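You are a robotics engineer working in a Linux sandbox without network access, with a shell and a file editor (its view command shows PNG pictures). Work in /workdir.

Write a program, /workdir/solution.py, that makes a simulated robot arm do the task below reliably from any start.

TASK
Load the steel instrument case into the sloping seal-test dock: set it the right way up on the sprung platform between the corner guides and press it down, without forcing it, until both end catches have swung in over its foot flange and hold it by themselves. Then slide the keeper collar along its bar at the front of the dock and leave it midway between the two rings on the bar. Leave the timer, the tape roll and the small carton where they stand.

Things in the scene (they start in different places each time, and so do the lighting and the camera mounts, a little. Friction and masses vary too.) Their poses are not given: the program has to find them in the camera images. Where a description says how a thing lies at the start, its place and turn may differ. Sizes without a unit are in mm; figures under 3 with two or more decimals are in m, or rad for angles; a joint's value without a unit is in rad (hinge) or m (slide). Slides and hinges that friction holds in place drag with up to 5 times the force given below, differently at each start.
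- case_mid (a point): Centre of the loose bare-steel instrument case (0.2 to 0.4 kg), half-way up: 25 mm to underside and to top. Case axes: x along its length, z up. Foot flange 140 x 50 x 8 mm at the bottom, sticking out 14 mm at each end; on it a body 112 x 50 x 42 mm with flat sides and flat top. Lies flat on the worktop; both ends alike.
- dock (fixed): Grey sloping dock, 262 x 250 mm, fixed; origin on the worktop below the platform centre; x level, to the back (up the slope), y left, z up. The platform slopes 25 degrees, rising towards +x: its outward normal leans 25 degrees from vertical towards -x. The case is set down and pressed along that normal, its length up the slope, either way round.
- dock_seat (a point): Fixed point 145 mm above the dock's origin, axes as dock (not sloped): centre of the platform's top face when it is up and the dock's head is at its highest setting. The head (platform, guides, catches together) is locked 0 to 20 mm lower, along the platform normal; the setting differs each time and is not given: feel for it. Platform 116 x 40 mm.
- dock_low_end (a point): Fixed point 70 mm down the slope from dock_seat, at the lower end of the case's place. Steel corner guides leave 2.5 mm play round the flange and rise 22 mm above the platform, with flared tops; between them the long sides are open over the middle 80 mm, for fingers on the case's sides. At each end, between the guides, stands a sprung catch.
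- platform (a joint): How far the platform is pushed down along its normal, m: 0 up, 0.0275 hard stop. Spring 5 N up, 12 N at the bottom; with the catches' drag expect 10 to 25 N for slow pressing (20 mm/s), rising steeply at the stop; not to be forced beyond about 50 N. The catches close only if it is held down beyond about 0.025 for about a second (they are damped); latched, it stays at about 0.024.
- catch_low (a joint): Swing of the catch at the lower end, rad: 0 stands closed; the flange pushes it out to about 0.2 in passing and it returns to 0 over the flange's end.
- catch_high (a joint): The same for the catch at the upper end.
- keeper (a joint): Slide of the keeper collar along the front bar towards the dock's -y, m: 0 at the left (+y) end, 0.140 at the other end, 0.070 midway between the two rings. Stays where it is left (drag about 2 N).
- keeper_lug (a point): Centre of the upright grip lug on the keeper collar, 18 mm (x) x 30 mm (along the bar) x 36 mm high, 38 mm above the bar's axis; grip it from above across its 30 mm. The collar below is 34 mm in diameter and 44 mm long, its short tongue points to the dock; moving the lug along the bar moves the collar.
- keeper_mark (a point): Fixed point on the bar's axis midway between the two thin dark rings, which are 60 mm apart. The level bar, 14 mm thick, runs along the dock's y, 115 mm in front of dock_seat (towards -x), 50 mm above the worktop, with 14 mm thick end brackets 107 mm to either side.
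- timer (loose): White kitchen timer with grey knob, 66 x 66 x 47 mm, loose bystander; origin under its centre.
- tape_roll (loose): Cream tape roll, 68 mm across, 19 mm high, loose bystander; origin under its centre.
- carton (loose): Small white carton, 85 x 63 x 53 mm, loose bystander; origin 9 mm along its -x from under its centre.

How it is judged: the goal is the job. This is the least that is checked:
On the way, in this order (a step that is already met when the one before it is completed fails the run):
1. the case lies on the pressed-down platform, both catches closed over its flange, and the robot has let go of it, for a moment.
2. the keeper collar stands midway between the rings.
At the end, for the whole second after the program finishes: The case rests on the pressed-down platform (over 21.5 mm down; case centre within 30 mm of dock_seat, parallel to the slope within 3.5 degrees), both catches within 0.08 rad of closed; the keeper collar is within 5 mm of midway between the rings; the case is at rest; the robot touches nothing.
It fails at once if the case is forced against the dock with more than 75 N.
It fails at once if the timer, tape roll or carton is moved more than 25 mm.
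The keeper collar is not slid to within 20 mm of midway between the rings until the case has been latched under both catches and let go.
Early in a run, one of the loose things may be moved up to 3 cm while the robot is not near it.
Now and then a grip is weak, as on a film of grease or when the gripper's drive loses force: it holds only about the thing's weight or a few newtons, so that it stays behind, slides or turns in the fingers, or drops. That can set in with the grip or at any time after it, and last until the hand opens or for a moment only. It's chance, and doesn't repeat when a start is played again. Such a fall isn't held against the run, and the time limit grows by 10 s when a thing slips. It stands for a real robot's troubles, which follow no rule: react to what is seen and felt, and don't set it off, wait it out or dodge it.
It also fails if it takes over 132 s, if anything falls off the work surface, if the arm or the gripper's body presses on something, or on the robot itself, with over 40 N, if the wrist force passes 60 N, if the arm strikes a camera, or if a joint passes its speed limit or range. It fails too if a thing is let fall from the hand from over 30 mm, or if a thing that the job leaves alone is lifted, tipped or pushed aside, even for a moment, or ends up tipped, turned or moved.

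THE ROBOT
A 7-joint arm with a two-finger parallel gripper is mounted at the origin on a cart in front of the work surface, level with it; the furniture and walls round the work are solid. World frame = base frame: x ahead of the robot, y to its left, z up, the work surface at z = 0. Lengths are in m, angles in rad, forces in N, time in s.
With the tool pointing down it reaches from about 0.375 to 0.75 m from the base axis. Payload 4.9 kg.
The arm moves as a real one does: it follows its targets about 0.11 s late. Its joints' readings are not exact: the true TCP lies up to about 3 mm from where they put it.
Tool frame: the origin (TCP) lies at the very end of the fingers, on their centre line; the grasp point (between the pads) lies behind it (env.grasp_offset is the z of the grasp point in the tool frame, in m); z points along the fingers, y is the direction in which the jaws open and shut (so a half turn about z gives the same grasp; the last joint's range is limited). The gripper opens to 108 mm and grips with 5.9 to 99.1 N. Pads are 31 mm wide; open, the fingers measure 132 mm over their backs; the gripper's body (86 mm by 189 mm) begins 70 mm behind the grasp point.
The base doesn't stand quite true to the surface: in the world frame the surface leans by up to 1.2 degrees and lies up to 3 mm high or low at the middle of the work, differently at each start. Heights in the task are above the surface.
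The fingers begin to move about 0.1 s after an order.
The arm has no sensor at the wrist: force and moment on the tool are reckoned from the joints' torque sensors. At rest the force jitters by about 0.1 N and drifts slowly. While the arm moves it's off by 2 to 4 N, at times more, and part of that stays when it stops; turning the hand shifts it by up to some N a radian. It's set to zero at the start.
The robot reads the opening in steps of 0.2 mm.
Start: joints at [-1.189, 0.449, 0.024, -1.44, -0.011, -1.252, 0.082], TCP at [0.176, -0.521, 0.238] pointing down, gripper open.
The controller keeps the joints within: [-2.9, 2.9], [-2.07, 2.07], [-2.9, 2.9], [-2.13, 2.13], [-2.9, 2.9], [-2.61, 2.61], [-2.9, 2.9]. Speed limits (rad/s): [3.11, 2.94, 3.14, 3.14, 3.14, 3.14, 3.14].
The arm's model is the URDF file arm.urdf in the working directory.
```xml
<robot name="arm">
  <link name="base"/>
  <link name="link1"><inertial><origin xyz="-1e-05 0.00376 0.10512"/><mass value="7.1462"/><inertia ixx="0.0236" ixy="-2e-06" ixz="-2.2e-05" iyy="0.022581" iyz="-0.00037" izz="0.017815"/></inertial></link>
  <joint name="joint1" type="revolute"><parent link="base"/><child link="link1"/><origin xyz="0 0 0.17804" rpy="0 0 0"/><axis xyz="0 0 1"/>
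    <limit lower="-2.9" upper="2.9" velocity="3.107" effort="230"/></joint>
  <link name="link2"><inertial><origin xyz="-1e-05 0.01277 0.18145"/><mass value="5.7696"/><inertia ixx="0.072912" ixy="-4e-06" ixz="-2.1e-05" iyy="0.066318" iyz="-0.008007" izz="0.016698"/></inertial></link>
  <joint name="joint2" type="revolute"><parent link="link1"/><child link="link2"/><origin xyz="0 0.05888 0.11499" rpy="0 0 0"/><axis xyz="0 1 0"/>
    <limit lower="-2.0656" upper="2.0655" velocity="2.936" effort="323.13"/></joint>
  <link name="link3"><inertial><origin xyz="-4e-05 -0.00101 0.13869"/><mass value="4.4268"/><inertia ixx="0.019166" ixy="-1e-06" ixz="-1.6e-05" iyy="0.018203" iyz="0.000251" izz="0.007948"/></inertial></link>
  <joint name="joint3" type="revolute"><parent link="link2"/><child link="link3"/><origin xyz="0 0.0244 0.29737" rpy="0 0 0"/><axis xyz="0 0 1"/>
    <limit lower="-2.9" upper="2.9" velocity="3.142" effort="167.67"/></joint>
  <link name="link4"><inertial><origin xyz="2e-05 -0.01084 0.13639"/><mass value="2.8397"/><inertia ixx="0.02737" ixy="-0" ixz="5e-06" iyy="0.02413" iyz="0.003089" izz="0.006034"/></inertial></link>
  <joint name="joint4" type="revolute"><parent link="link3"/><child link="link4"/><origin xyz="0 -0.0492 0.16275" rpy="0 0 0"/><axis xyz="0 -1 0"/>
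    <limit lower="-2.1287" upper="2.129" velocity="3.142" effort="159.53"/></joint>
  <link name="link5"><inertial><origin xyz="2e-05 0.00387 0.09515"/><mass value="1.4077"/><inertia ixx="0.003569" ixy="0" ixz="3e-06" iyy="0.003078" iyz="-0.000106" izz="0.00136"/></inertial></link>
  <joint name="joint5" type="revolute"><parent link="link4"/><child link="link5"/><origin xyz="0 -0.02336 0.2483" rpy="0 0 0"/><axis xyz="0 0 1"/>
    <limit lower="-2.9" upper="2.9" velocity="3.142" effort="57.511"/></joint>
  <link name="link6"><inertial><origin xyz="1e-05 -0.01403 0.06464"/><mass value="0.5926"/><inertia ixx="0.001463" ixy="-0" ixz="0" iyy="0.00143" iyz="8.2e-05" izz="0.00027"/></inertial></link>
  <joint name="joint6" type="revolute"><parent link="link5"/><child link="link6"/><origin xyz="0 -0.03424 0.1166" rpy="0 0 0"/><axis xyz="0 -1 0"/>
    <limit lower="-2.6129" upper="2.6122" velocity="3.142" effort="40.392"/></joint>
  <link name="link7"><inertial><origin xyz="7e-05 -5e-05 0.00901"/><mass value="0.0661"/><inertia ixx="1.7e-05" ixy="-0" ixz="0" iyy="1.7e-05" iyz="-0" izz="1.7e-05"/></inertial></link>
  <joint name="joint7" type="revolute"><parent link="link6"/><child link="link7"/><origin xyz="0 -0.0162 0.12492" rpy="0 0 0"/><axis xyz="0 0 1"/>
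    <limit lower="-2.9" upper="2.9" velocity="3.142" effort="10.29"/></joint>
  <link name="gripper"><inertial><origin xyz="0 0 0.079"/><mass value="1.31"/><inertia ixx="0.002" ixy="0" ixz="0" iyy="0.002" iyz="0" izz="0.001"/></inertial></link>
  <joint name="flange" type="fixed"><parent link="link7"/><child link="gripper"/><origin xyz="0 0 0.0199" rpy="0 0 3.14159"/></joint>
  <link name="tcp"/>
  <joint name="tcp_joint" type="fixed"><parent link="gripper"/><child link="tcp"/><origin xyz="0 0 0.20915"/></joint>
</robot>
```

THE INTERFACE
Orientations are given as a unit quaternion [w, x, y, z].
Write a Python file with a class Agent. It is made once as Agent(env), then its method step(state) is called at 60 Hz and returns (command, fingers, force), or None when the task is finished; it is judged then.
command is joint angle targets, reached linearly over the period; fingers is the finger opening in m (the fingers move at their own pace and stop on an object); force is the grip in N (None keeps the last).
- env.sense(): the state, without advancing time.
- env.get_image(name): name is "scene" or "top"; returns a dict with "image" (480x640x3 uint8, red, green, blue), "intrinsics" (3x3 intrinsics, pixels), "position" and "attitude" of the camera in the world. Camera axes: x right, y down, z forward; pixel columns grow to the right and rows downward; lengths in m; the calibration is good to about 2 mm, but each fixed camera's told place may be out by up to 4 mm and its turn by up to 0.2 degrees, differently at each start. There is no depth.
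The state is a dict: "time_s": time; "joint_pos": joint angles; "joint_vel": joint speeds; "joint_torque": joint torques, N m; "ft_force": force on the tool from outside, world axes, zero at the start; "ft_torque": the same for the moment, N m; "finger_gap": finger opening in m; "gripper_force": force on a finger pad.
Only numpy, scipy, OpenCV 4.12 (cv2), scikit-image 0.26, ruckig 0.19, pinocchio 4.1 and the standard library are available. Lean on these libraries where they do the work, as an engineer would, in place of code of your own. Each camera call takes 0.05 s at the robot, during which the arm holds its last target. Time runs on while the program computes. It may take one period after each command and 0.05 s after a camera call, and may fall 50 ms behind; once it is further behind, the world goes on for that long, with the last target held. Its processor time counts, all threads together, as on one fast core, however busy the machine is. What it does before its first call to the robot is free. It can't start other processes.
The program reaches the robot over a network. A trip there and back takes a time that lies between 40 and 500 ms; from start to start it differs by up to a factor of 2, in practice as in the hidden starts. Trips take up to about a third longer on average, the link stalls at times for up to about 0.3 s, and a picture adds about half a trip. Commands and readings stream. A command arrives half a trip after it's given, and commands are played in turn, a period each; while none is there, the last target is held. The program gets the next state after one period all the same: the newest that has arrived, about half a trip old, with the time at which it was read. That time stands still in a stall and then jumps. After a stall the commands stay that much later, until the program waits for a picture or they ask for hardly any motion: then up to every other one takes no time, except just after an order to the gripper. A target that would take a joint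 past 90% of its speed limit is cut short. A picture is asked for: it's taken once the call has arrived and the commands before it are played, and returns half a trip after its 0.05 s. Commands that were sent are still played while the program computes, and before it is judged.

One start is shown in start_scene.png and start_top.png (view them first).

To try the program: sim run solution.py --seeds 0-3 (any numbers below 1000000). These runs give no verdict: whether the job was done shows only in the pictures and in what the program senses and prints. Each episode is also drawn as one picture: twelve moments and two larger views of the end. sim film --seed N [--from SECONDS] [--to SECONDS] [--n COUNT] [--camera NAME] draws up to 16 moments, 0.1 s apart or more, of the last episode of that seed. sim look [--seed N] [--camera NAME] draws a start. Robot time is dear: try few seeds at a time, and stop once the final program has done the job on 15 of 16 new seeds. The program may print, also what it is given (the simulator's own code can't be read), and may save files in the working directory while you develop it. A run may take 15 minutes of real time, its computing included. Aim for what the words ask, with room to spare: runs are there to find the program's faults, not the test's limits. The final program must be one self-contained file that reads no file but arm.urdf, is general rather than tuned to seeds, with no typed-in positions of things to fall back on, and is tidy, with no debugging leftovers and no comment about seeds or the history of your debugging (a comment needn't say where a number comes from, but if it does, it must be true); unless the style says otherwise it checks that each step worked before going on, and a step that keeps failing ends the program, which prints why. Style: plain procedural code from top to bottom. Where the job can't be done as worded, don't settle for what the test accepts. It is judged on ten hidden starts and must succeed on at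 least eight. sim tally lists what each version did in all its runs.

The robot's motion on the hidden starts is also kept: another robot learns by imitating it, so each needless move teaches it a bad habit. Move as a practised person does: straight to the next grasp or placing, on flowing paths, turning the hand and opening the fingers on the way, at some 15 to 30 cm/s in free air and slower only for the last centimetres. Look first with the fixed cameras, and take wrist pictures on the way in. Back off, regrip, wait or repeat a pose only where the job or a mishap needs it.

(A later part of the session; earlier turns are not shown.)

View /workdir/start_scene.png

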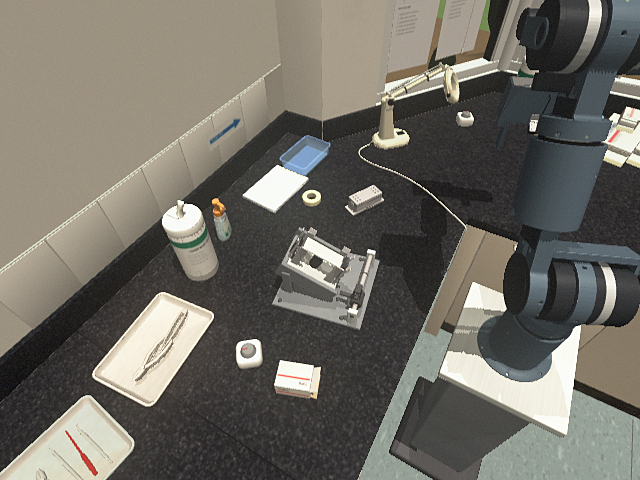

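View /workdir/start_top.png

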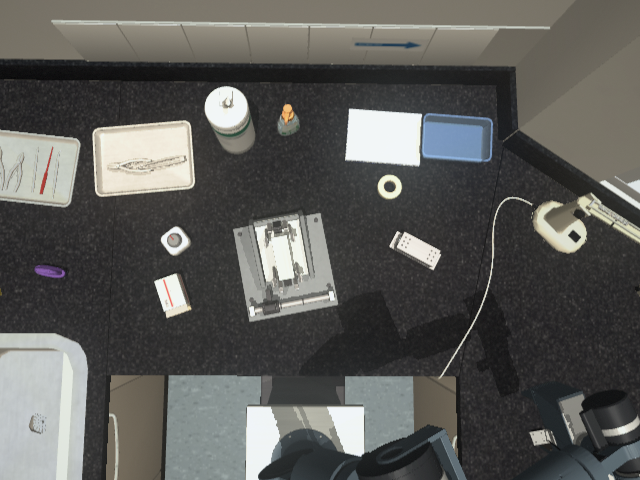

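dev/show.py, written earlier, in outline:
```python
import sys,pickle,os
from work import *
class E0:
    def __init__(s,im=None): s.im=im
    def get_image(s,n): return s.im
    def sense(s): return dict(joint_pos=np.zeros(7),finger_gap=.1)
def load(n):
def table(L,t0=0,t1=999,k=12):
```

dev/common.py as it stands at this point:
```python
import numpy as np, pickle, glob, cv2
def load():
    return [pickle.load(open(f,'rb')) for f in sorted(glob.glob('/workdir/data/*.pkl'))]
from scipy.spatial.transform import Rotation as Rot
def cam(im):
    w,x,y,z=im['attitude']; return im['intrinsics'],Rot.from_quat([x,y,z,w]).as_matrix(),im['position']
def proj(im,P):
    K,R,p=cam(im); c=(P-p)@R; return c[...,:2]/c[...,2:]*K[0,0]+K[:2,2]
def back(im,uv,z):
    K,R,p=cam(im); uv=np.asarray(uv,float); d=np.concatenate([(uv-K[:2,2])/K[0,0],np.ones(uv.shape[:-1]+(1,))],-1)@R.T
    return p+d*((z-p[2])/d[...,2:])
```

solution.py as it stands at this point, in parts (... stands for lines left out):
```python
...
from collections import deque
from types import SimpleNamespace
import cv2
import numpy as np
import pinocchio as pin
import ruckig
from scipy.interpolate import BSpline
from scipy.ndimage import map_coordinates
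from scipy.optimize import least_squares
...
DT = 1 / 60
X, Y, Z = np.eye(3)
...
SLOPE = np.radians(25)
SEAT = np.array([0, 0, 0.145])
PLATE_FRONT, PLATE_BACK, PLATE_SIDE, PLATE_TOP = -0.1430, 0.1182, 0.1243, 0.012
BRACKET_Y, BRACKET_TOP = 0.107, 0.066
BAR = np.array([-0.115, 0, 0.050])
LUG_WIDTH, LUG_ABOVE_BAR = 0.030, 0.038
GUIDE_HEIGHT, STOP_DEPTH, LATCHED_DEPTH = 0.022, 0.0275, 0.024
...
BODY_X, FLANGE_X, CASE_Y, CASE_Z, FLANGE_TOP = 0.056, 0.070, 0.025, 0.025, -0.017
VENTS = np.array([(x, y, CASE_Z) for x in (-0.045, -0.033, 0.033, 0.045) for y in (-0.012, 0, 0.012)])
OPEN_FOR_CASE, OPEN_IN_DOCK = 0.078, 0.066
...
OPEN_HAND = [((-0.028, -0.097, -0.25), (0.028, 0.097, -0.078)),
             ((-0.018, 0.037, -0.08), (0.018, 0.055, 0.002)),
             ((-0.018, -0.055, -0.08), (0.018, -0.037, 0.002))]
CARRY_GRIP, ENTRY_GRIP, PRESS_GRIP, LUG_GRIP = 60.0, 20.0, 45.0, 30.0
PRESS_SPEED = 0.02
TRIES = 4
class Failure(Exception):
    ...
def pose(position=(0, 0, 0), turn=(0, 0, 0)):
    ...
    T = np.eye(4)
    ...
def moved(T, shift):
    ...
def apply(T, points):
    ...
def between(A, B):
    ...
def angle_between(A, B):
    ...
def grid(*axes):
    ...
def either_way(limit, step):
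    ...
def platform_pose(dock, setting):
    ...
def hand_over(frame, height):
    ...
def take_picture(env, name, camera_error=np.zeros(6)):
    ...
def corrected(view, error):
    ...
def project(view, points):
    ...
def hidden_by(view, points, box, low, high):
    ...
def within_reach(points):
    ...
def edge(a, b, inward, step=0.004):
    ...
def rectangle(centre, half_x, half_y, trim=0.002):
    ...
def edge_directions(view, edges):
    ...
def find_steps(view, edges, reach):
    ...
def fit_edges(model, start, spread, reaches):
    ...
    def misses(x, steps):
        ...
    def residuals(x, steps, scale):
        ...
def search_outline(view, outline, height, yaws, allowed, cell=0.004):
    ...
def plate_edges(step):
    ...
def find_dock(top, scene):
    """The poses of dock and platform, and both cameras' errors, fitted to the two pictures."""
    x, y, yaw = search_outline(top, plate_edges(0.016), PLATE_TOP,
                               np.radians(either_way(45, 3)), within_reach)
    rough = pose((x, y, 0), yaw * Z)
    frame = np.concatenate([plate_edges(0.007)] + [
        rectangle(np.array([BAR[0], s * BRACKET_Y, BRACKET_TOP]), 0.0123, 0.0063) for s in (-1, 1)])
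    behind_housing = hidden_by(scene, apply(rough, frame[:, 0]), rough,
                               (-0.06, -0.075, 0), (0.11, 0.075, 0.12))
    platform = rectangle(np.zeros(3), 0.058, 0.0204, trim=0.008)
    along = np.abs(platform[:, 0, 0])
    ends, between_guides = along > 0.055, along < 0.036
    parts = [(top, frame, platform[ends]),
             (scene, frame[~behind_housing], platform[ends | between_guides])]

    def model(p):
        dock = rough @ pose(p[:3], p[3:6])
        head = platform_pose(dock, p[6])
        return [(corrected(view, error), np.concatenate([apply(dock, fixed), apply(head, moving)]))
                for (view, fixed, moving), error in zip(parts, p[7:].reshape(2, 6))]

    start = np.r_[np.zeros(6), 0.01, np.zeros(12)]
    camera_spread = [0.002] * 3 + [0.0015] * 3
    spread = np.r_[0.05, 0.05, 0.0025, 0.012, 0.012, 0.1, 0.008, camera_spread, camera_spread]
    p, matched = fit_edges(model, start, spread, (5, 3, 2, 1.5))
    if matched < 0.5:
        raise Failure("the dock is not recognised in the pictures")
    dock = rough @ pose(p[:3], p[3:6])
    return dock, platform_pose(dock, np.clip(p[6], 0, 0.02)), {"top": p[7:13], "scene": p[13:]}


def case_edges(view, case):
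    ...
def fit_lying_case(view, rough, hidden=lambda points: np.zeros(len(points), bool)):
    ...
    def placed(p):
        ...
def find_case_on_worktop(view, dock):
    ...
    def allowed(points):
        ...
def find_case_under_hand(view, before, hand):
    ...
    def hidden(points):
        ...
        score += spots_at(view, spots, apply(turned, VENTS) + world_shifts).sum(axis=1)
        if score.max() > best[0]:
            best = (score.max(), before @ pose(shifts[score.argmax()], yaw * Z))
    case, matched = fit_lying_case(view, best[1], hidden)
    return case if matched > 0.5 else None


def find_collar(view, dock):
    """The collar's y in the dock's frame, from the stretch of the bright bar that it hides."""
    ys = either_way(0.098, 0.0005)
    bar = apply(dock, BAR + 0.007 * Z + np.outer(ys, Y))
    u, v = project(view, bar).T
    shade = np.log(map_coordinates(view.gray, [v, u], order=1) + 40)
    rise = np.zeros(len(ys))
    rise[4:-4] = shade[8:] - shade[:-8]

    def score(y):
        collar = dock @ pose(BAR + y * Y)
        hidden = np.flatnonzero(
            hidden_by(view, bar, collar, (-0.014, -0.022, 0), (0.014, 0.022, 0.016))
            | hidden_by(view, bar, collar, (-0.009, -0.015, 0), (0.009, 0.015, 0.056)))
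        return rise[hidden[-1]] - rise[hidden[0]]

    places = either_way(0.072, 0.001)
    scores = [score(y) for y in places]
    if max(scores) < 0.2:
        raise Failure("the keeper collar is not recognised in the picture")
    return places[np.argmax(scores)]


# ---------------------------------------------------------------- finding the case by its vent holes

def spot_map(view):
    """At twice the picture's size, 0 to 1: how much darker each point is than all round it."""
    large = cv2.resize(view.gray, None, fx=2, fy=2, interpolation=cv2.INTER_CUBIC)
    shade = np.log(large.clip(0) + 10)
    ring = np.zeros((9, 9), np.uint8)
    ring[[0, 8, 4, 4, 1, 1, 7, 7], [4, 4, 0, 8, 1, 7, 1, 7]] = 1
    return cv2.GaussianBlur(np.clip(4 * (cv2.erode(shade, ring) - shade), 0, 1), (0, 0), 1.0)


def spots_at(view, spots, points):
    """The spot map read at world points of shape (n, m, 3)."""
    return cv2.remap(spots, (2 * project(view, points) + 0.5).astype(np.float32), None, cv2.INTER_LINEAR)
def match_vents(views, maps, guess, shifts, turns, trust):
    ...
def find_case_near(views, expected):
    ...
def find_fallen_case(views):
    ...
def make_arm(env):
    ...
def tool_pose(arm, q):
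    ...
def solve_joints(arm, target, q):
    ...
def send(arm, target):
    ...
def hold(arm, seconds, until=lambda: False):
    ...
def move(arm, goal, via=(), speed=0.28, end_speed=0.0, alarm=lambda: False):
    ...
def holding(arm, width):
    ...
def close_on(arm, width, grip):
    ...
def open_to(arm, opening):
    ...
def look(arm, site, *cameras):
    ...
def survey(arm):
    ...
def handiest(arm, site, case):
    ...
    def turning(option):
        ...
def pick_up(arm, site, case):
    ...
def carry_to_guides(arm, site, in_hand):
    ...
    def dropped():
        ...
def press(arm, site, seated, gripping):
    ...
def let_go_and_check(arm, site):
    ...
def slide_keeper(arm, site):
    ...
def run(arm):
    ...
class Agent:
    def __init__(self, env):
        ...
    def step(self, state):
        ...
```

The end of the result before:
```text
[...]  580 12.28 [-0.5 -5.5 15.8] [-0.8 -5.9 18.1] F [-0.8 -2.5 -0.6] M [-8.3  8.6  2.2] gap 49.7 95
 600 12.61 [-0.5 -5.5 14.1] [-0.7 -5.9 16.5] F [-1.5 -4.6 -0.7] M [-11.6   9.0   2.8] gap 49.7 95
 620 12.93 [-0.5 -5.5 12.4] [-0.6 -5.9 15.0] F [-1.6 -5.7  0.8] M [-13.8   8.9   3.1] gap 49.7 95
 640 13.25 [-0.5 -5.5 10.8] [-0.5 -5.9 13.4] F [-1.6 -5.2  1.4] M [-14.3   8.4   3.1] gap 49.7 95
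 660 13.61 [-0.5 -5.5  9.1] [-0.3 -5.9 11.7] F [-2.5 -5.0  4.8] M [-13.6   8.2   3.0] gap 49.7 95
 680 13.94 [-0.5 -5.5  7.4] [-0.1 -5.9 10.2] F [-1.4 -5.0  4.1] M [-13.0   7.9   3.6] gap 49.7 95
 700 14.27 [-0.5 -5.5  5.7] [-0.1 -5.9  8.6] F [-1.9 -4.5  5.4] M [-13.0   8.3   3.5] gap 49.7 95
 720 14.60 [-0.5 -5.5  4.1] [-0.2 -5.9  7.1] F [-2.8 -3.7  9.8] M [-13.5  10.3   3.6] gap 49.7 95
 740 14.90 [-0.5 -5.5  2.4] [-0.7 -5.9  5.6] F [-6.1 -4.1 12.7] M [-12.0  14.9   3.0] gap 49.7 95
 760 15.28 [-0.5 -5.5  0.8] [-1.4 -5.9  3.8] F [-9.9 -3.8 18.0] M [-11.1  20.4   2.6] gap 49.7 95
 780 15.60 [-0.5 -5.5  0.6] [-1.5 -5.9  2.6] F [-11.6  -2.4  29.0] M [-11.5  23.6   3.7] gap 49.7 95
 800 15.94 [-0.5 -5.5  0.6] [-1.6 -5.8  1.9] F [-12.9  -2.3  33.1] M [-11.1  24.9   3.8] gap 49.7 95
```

```bash
cd /workdir/dev; cat > t6.py <<'E'
from show import *
T=[]
for n in sys.argv[1:]:
    L=load(n); I=L['info']; dock=I['dock']
    for k in (1,7):
        nm,im,s,_=L['im'][k]; v=take_picture(E0(im),nm,I['err'][nm]); y=find_collar(v,dock)
        c=project(v,apply(dock,BAR+.02*Z)).astype(int); r=37;K=8
        t=cv2.resize(np.ascontiguousarray(im['image'][c[1]-r:c[1]+r,c[0]-r:c[0]+r,::-1]),None,fx=K,fy=K,interpolation=cv2.INTER_CUBIC)
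        for u in (project(v,apply(dock,BAR+.007*Z+np.outer(np.arange(-.09,.091,.01),Y)))-c+r+.5)*K-.5: cv2.circle(t,tuple(np.rint(u).astype(int)),2,(0,0,255),-1)
        u=(project(v,apply(dock,BAR+.007*Z))-c+r+.5)*K-.5; cv2.circle(t,tuple(np.rint(u).astype(int)),4,(0,255,0),-1)
        T.append(t)
cv2.imwrite('/tmp/a.png',np.vstack([np.hstack(T[::2]),np.hstack(T[1::2])]))
E
python3 t6.py 8e1d2d f024a6 502dbd; python3 show.py 502dbd 29 35 15 | cut -c6-; python3 t6.py 8e1d2d f024a6 502dbd >/dev/null
```

View /tmp/a.png

```text
collar 68.0 1.05
collar 24.0 0.41
collar 44.0 0.67
collar 7.0 0.39
collar 55.0 0.91
collar 6.0 0.75
29.04 [-71.9  40.5  85.2] [ -4.3  -2.8 106.4] F [ 0.9 -1.0 -0.3] M [-0.3  5.0  0.4] gap 66.0 0
29.27 [-108.3   50.2   35.9] [-27.8  15.4 110.0] F [ 0.6 -0.7  0.5] M [-0.1  5.4  0.4] gap 66.0 0
29.53 [-128.7   51.5   -3.1] [-76.6  44.5  81.5] F [0.4 0.9 2.2] M [-0.7  3.6  0.5] gap 66.0 0
29.75 [-131.7   51.5   -9.5] [-106.5   50.1   36.4] F [-0.7  0.1  1.2] M [-1.1 -0.3 -0.9] gap 66.0 0
30.05 [-131.7   51.5   -9.5] [-130.3   51.3   -5.7] F [0.6 0.5 0.9] M [-1.5  0.1  0.8] gap 66.0 0
30.30 [-131.7   51.5   -9.5] [-130.8   52.2   -8.4] F [0.3 0.7 1.3] M [-1.4 -0.2  0.3] gap 57.8 0
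30.52 [-131.7   51.5   -9.5] [-131.3   51.1   -8.9] F [ 2.1 -0.1  7.7] M [-0.2  2.5  1.9] gap 29.9 31
30.63 [-131.7   40.6   -9.5] [-131.3   51.1   -8.9] F [ 2.7 -0.2  8.7] M [-2.1  1.7  3.3] gap 29.9 30
31.06 [-131.7   15.6   -9.5] [-131.3   51.1   -8.9] F [ 3.0 -0.3  8.5] M [-1.9  1.9  3.5] gap 29.9 30
31.27 [-131.7   -4.4   -9.5] [-131.3   50.9   -9.0] F [ 3.9 10.6 19.5] M [17.0 11.2 -7.1] gap 29.9 30
31.56 [-131.7   -5.5   -9.5] [-131.4   27.3   -9.0] F [ 1.6 11.9 16.1] M [16.2  9.4 -8.4] gap 29.9 30
31.80 [-131.7   -5.5   -9.5] [-131.5    3.8   -9.0] F [ 2.1 11.6 14.5] M [16.6  9.9 -6.7] gap 29.9 30
32.02 [-131.7   -5.5   -9.5] [-131.5   -3.2   -9.0] F [ 1.3 10.3 16.0] M [15.2  9.6 -6.5] gap 29.9 30
32.31 [-131.5   -5.5   -9.2] [-131.6   -5.4   -9.3] F [-0.1  2.3 -0.2] M [-0.8 -0.2  0.2] gap 54.7 0
32.56 [-122.5   -5.3   10.5] [-131.7   -5.6   -9.5] F [-0.8  1.8  0.5] M [-1.2 -0.5 -0.4] gap 56.0 0
32.80 [-99.5  -4.6  60.2] [-132.0   -6.1   -9.0] F [-0.6  1.7 -0.7] M [-0.7 -0.3  0.0] gap 56.0 0
33.03 [-83.2  -4.2  95.4] [-122.8   -5.6   11.9] F [-0.9  1.0 -1.0] M [-0.3 -0.5 -0.3] gap 56.0 0
33.31 [-81.4  -4.2  99.4] [-96.1  -4.4  66.8] F [-0.5  0.4 -1.5] M [ 1.4 -0.3 -0.6] gap 56.0 0
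34.05 [-82.1  -2.9  97.9] [-81.4  -4.3  99.4] F [ 0.3 -0.3 -1.4] M [1.2 0.1 0.3] gap 56.0 0
34.29 [-95.7   0.1  68.4] [-81.4  -4.2  99.4] F [ 0.2 -0.5 -1.7] M [1.4 0.1 0.1] gap 56.0 0
34.47 [-119.3    0.7   17.3] [-81.5  -2.7  97.7] F [ 0.5 -0.8 -0.2] M [ 1.0 -0.1 -0.1] gap 56.0 0
34.79 [-131.2    0.5   -8.4] [-98.6   0.3  63.8] F [ 0.2 -0.5  2.7] M [-1.2  0.4  0.3] gap 56.0 0
```

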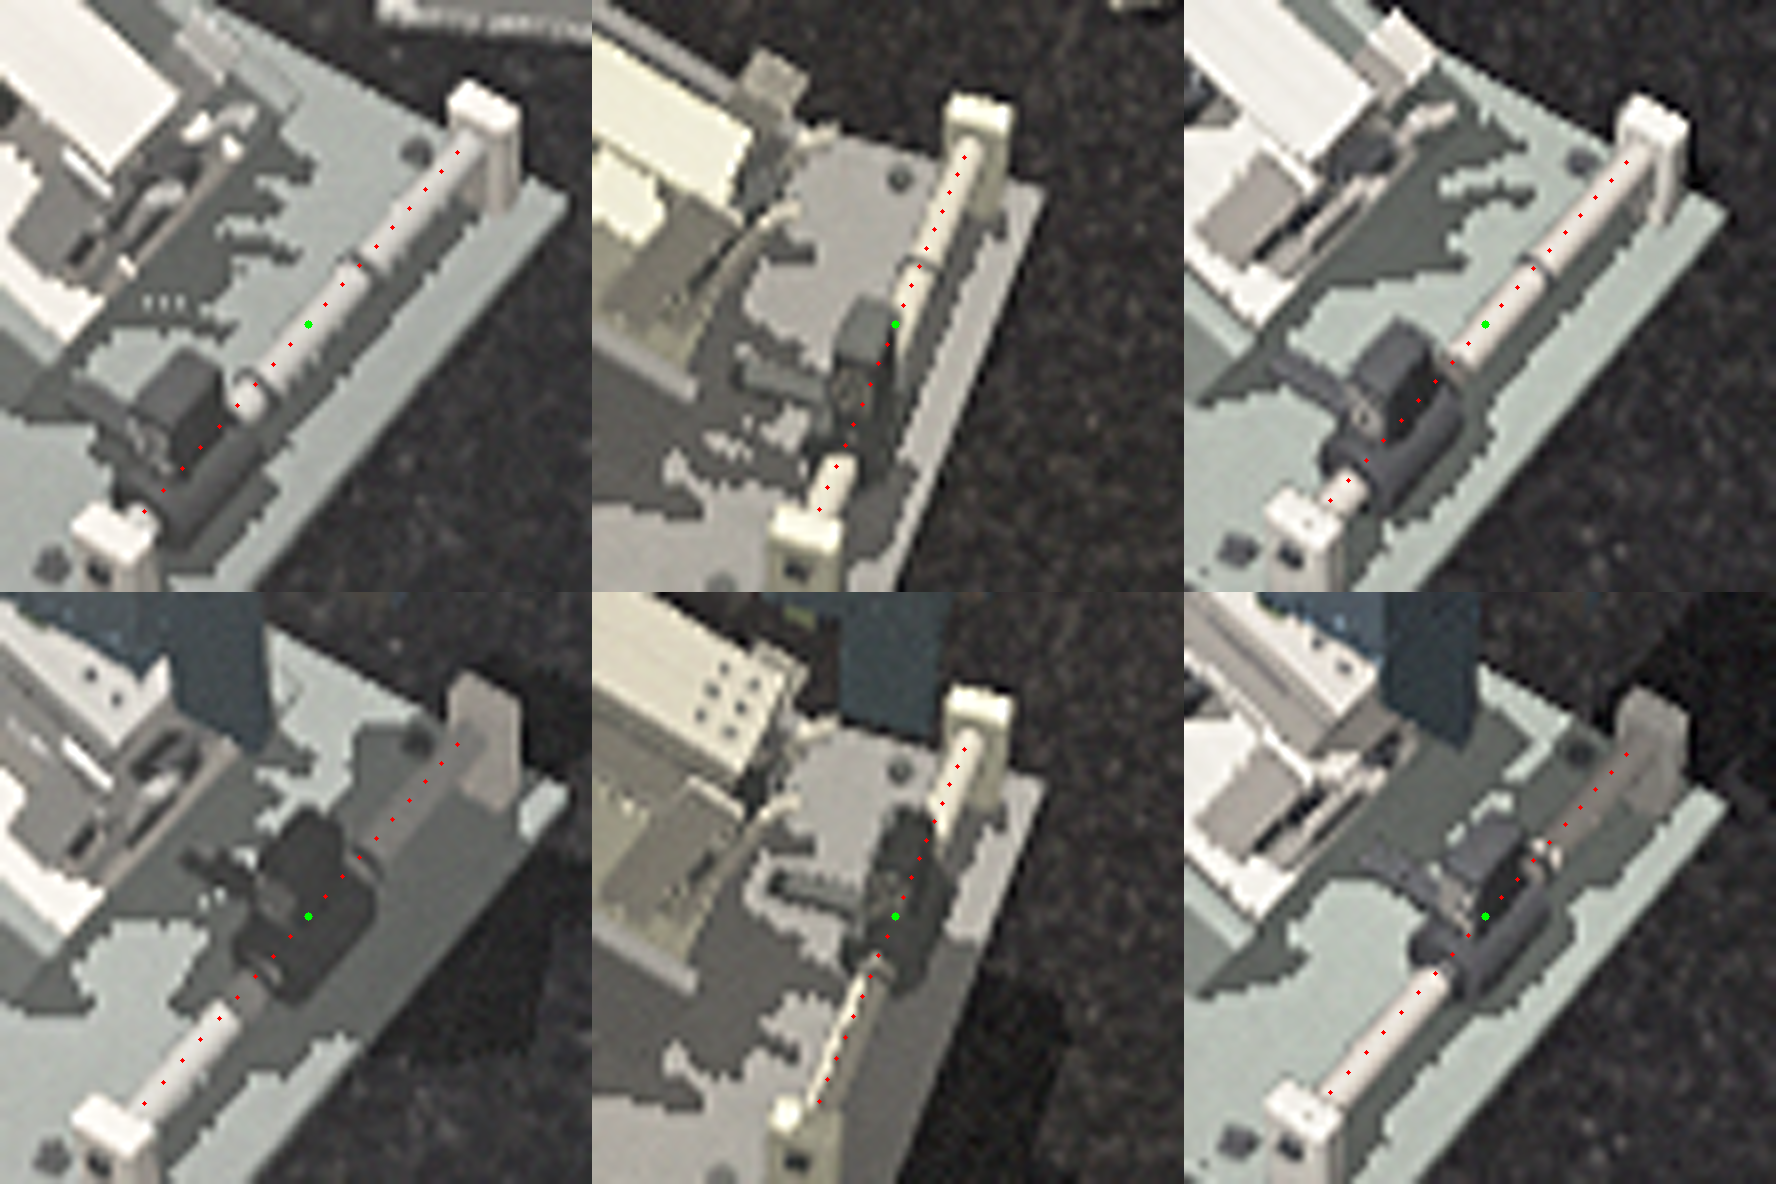

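```bash
cd /workdir/dev; cat > t7.py <<'E'
from show import *
def rect(L,k,h,res=.00025):
    I=L['info']; nm,im,s,_=L['im'][k]; v=take_picture(E0(im),nm,I['err'][nm])
    A,B=np.meshgrid(np.arange(-.11,.11,res),np.arange(.05,-.05,-res)); P=np.stack([A,B,A*0+h],-1)
    t=cv2.remap(np.ascontiguousarray(im['image'][...,::-1]),project(v,apply(I['plat'],P)).astype('f4'),None,cv2.INTER_CUBIC)
    for u in range(40,880,40):
        for w in range(0,400,40): cv2.circle(t,(u,w),1,(0,0,255),-1)
    cv2.drawMarker(t,(440,200),(0,255,0)); return t
if __name__=='__main__':
  L=load('56031d');M=load('502dbd')
  T=[rect(L,0,0),rect(L,1,0),rect(L,0,.022),rect(L,1,.022),rect(L,6,.039),rect(L,5,.039),rect(M,6,.05),rect(M,5,.05)]
  cv2.imwrite('/tmp/a.png',np.vstack([np.hstack(T[k:k+2]) for k in range(0,8,2)]))
E
python3 t7.py
```

View /tmp/a.png

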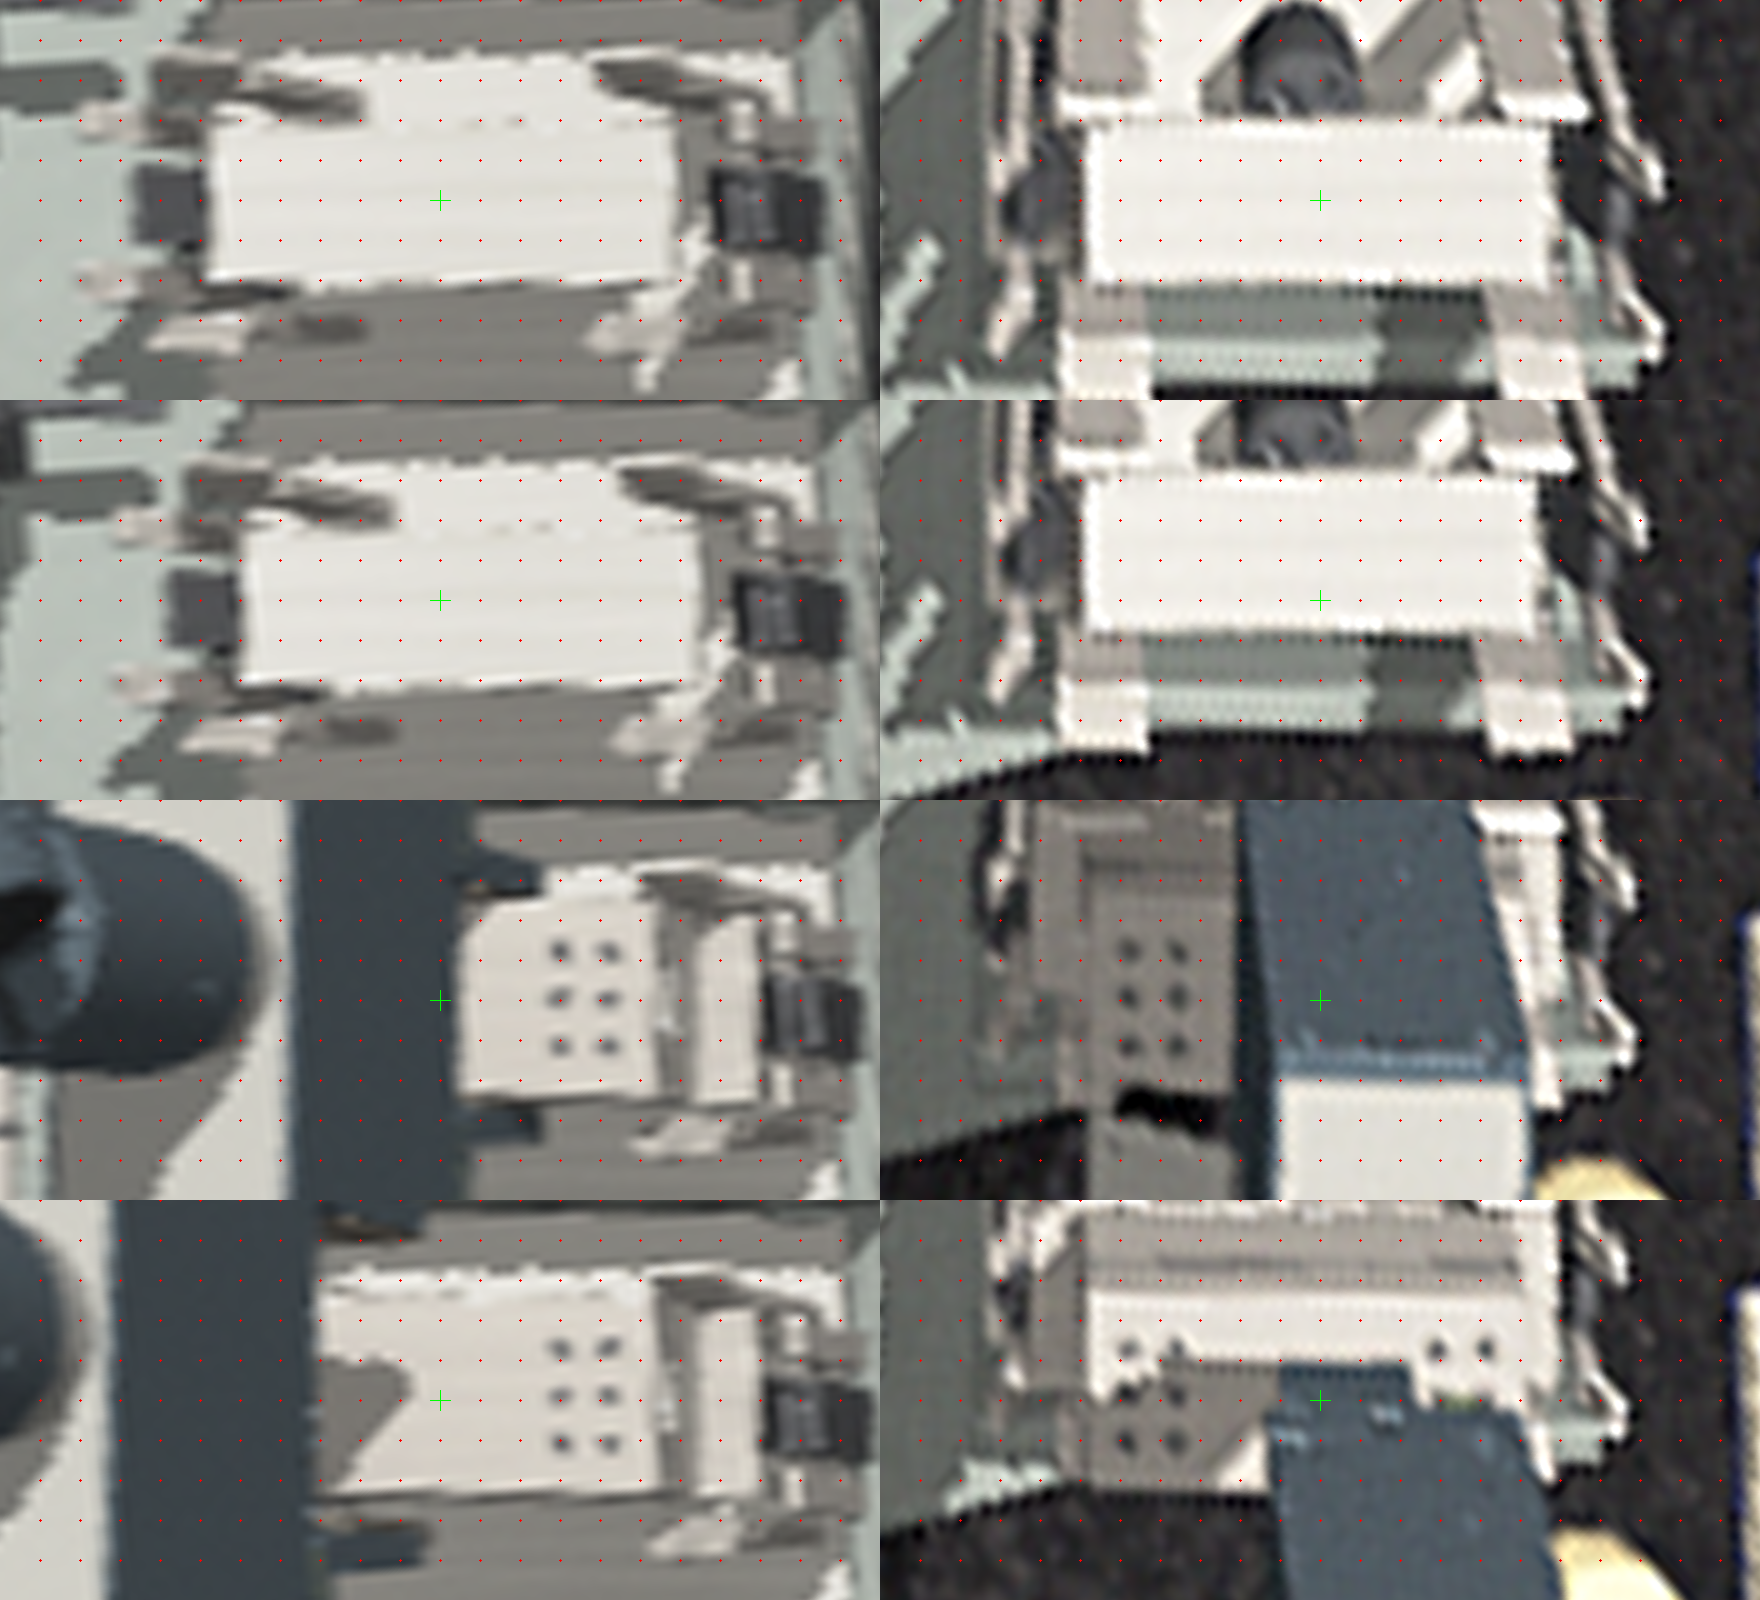

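```bash
cd /workdir/dev; python3 - <<'E'
s=open('work.py').read()
s=s.replace('''    along = np.abs(platform[:, 0, 0])
    ends, between_guides = along > 0.055, along < 0.036
    parts = [(top, frame, platform[ends]),
             (scene, frame[~behind_housing], platform[ends | between_guides])]
''','''    along = np.abs(platform[:, 0, 0])
    platform = platform[(along > 0.055) | (along < 0.036)]
    parts = [(top, frame), (scene, frame[~behind_housing])]
''').replace('''np.concatenate([apply(dock, fixed), apply(head, moving)]))
                for (view, fixed, moving), error''','''np.concatenate([apply(dock, fixed), apply(head, platform)]))
                for (view, fixed), error''')
a=s.index('def find_collar'); b=s.index('# ---------------------------------------------------------------- finding the case by its vent')
s=s[:a]+'''def find_collar(view, dock):
    """The collar's y in the dock's frame: where its silhouette is darkest against its surroundings."""
    zoom, radius = 4, 48
    corner = project(view, apply(dock, BAR)).astype(int) - radius
    patch = view.gray[corner[1]:corner[1] + 2 * radius, corner[0]:corner[0] + 2 * radius]
    dark = cv2.resize(60 / (patch + 20), None, fx=zoom, fy=zoom, interpolation=cv2.INTER_LINEAR)
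    contrast = dark - cv2.GaussianBlur(dark, (0, 0), 1.2 * zoom)

    def cylinder(size, ends):
        return np.array([(size * np.cos(a), y, size * np.sin(a)) for a in either_way(3.0, 0.4) for y in ends])

    def score(y):
        collar = dock @ pose(BAR + y * Y)
        facing = np.sign(apply(np.linalg.inv(collar), view.p)[1])
        mask = np.zeros(dark.shape, np.uint8)
        for corners, shade in ((cylinder(0.017, (-0.022, 0.022)), 1),
                               (grid((0, 0.05), (-0.007, 0.007), (-0.004, 0.004)), 1),
                               (cylinder(0.007, (facing * 0.022, facing * 0.05)), 0),
                               (grid((-0.009, 0.009), (-0.015, 0.015), (0.015, 0.056)), 1)):
            pixels = (project(view, apply(collar, corners)) - corner + 0.5) * zoom - 0.5
            cv2.fillConvexPoly(mask, cv2.convexHull(np.rint(pixels).astype(np.int32)), shade)
        return cv2.mean(contrast, mask)[0]

    places = either_way(0.072, 0.001)
    scores = [score(y) for y in places]
    print('collar',round(places[np.argmax(scores)]*1e3,1),round(max(scores),3),round(np.max(np.where(abs(places-places[np.argmax(scores)])>.008,scores,0)),3)) #DBG
    if max(scores) < 0.02:
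        raise Failure("the keeper collar is not recognised in the picture")
    return places[np.argmax(scores)]


'''+s[b:]
open('work.py','w').write(s)
E
python3 t6.py 8e1d2d f024a6 502dbd; cat > t8.py <<'E'
from show import *
import common,time
for d in common.load():
    top,sc=take_picture(E0(d['top'][0]),'top'),take_picture(E0(d['scene'][0]),'scene')
    dock,plat,err=find_dock(top,sc); top,sc=corrected(top,err['top']),corrected(sc,err['scene'])
    t=time.time();find_collar(top,dock);find_collar(sc,dock)
    # independent check: upper catch's dark back, centred on y=0
    ys=np.arange(-.02,.0201,.0005); P=apply(plat,grid([.077,.079,.081],ys,[.0])-[0,0,0]); P=apply(plat,grid([.074,.076],ys,[-.004]))
    u,v=project(top,P).T; g=map_coordinates(top.gray,[v,u],order=1).reshape(2,-1).mean(0); gr=np.gradient(np.log(g)); print('catch y %.1f'%(500*(ys[gr[:40].argmin()]+ys[40+gr[40:].argmax()])))
E
python3 t8.py | paste - - - -
```

```text
collar 69.0 0.011 0.005
dock 6.2 0.95	collar 68.0 0.014 0.011		
Traceback (most recent call last):
  File "/workdir/dev/t6.py", line 6, in <module>
    nm,im,s,_=L['im'][k]; v=take_picture(E0(im),nm,I['err'][nm]); y=find_collar(v,dock)
                                                                    ~~~~~~~~~~~^^^^^^^^
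  File "/workdir/dev/work.py", line 360, in find_collar
    raise Failure("the keeper collar is not recognised in the picture")
work.Failure: the keeper collar is not recognised in the picture
Traceback (most recent call last):
  File "/workdir/dev/t8.py", line 6, in <module>
    t=time.time();find_collar(top,dock);find_collar(sc,dock)
                  ~~~~~~~~~~~^^^^^^^^^^
  File "/workdir/dev/work.py", line 360, in find_collar
    raise Failure("the keeper collar is not recognised in the picture")
work.Failure: the keeper collar is not recognised in the picture
```

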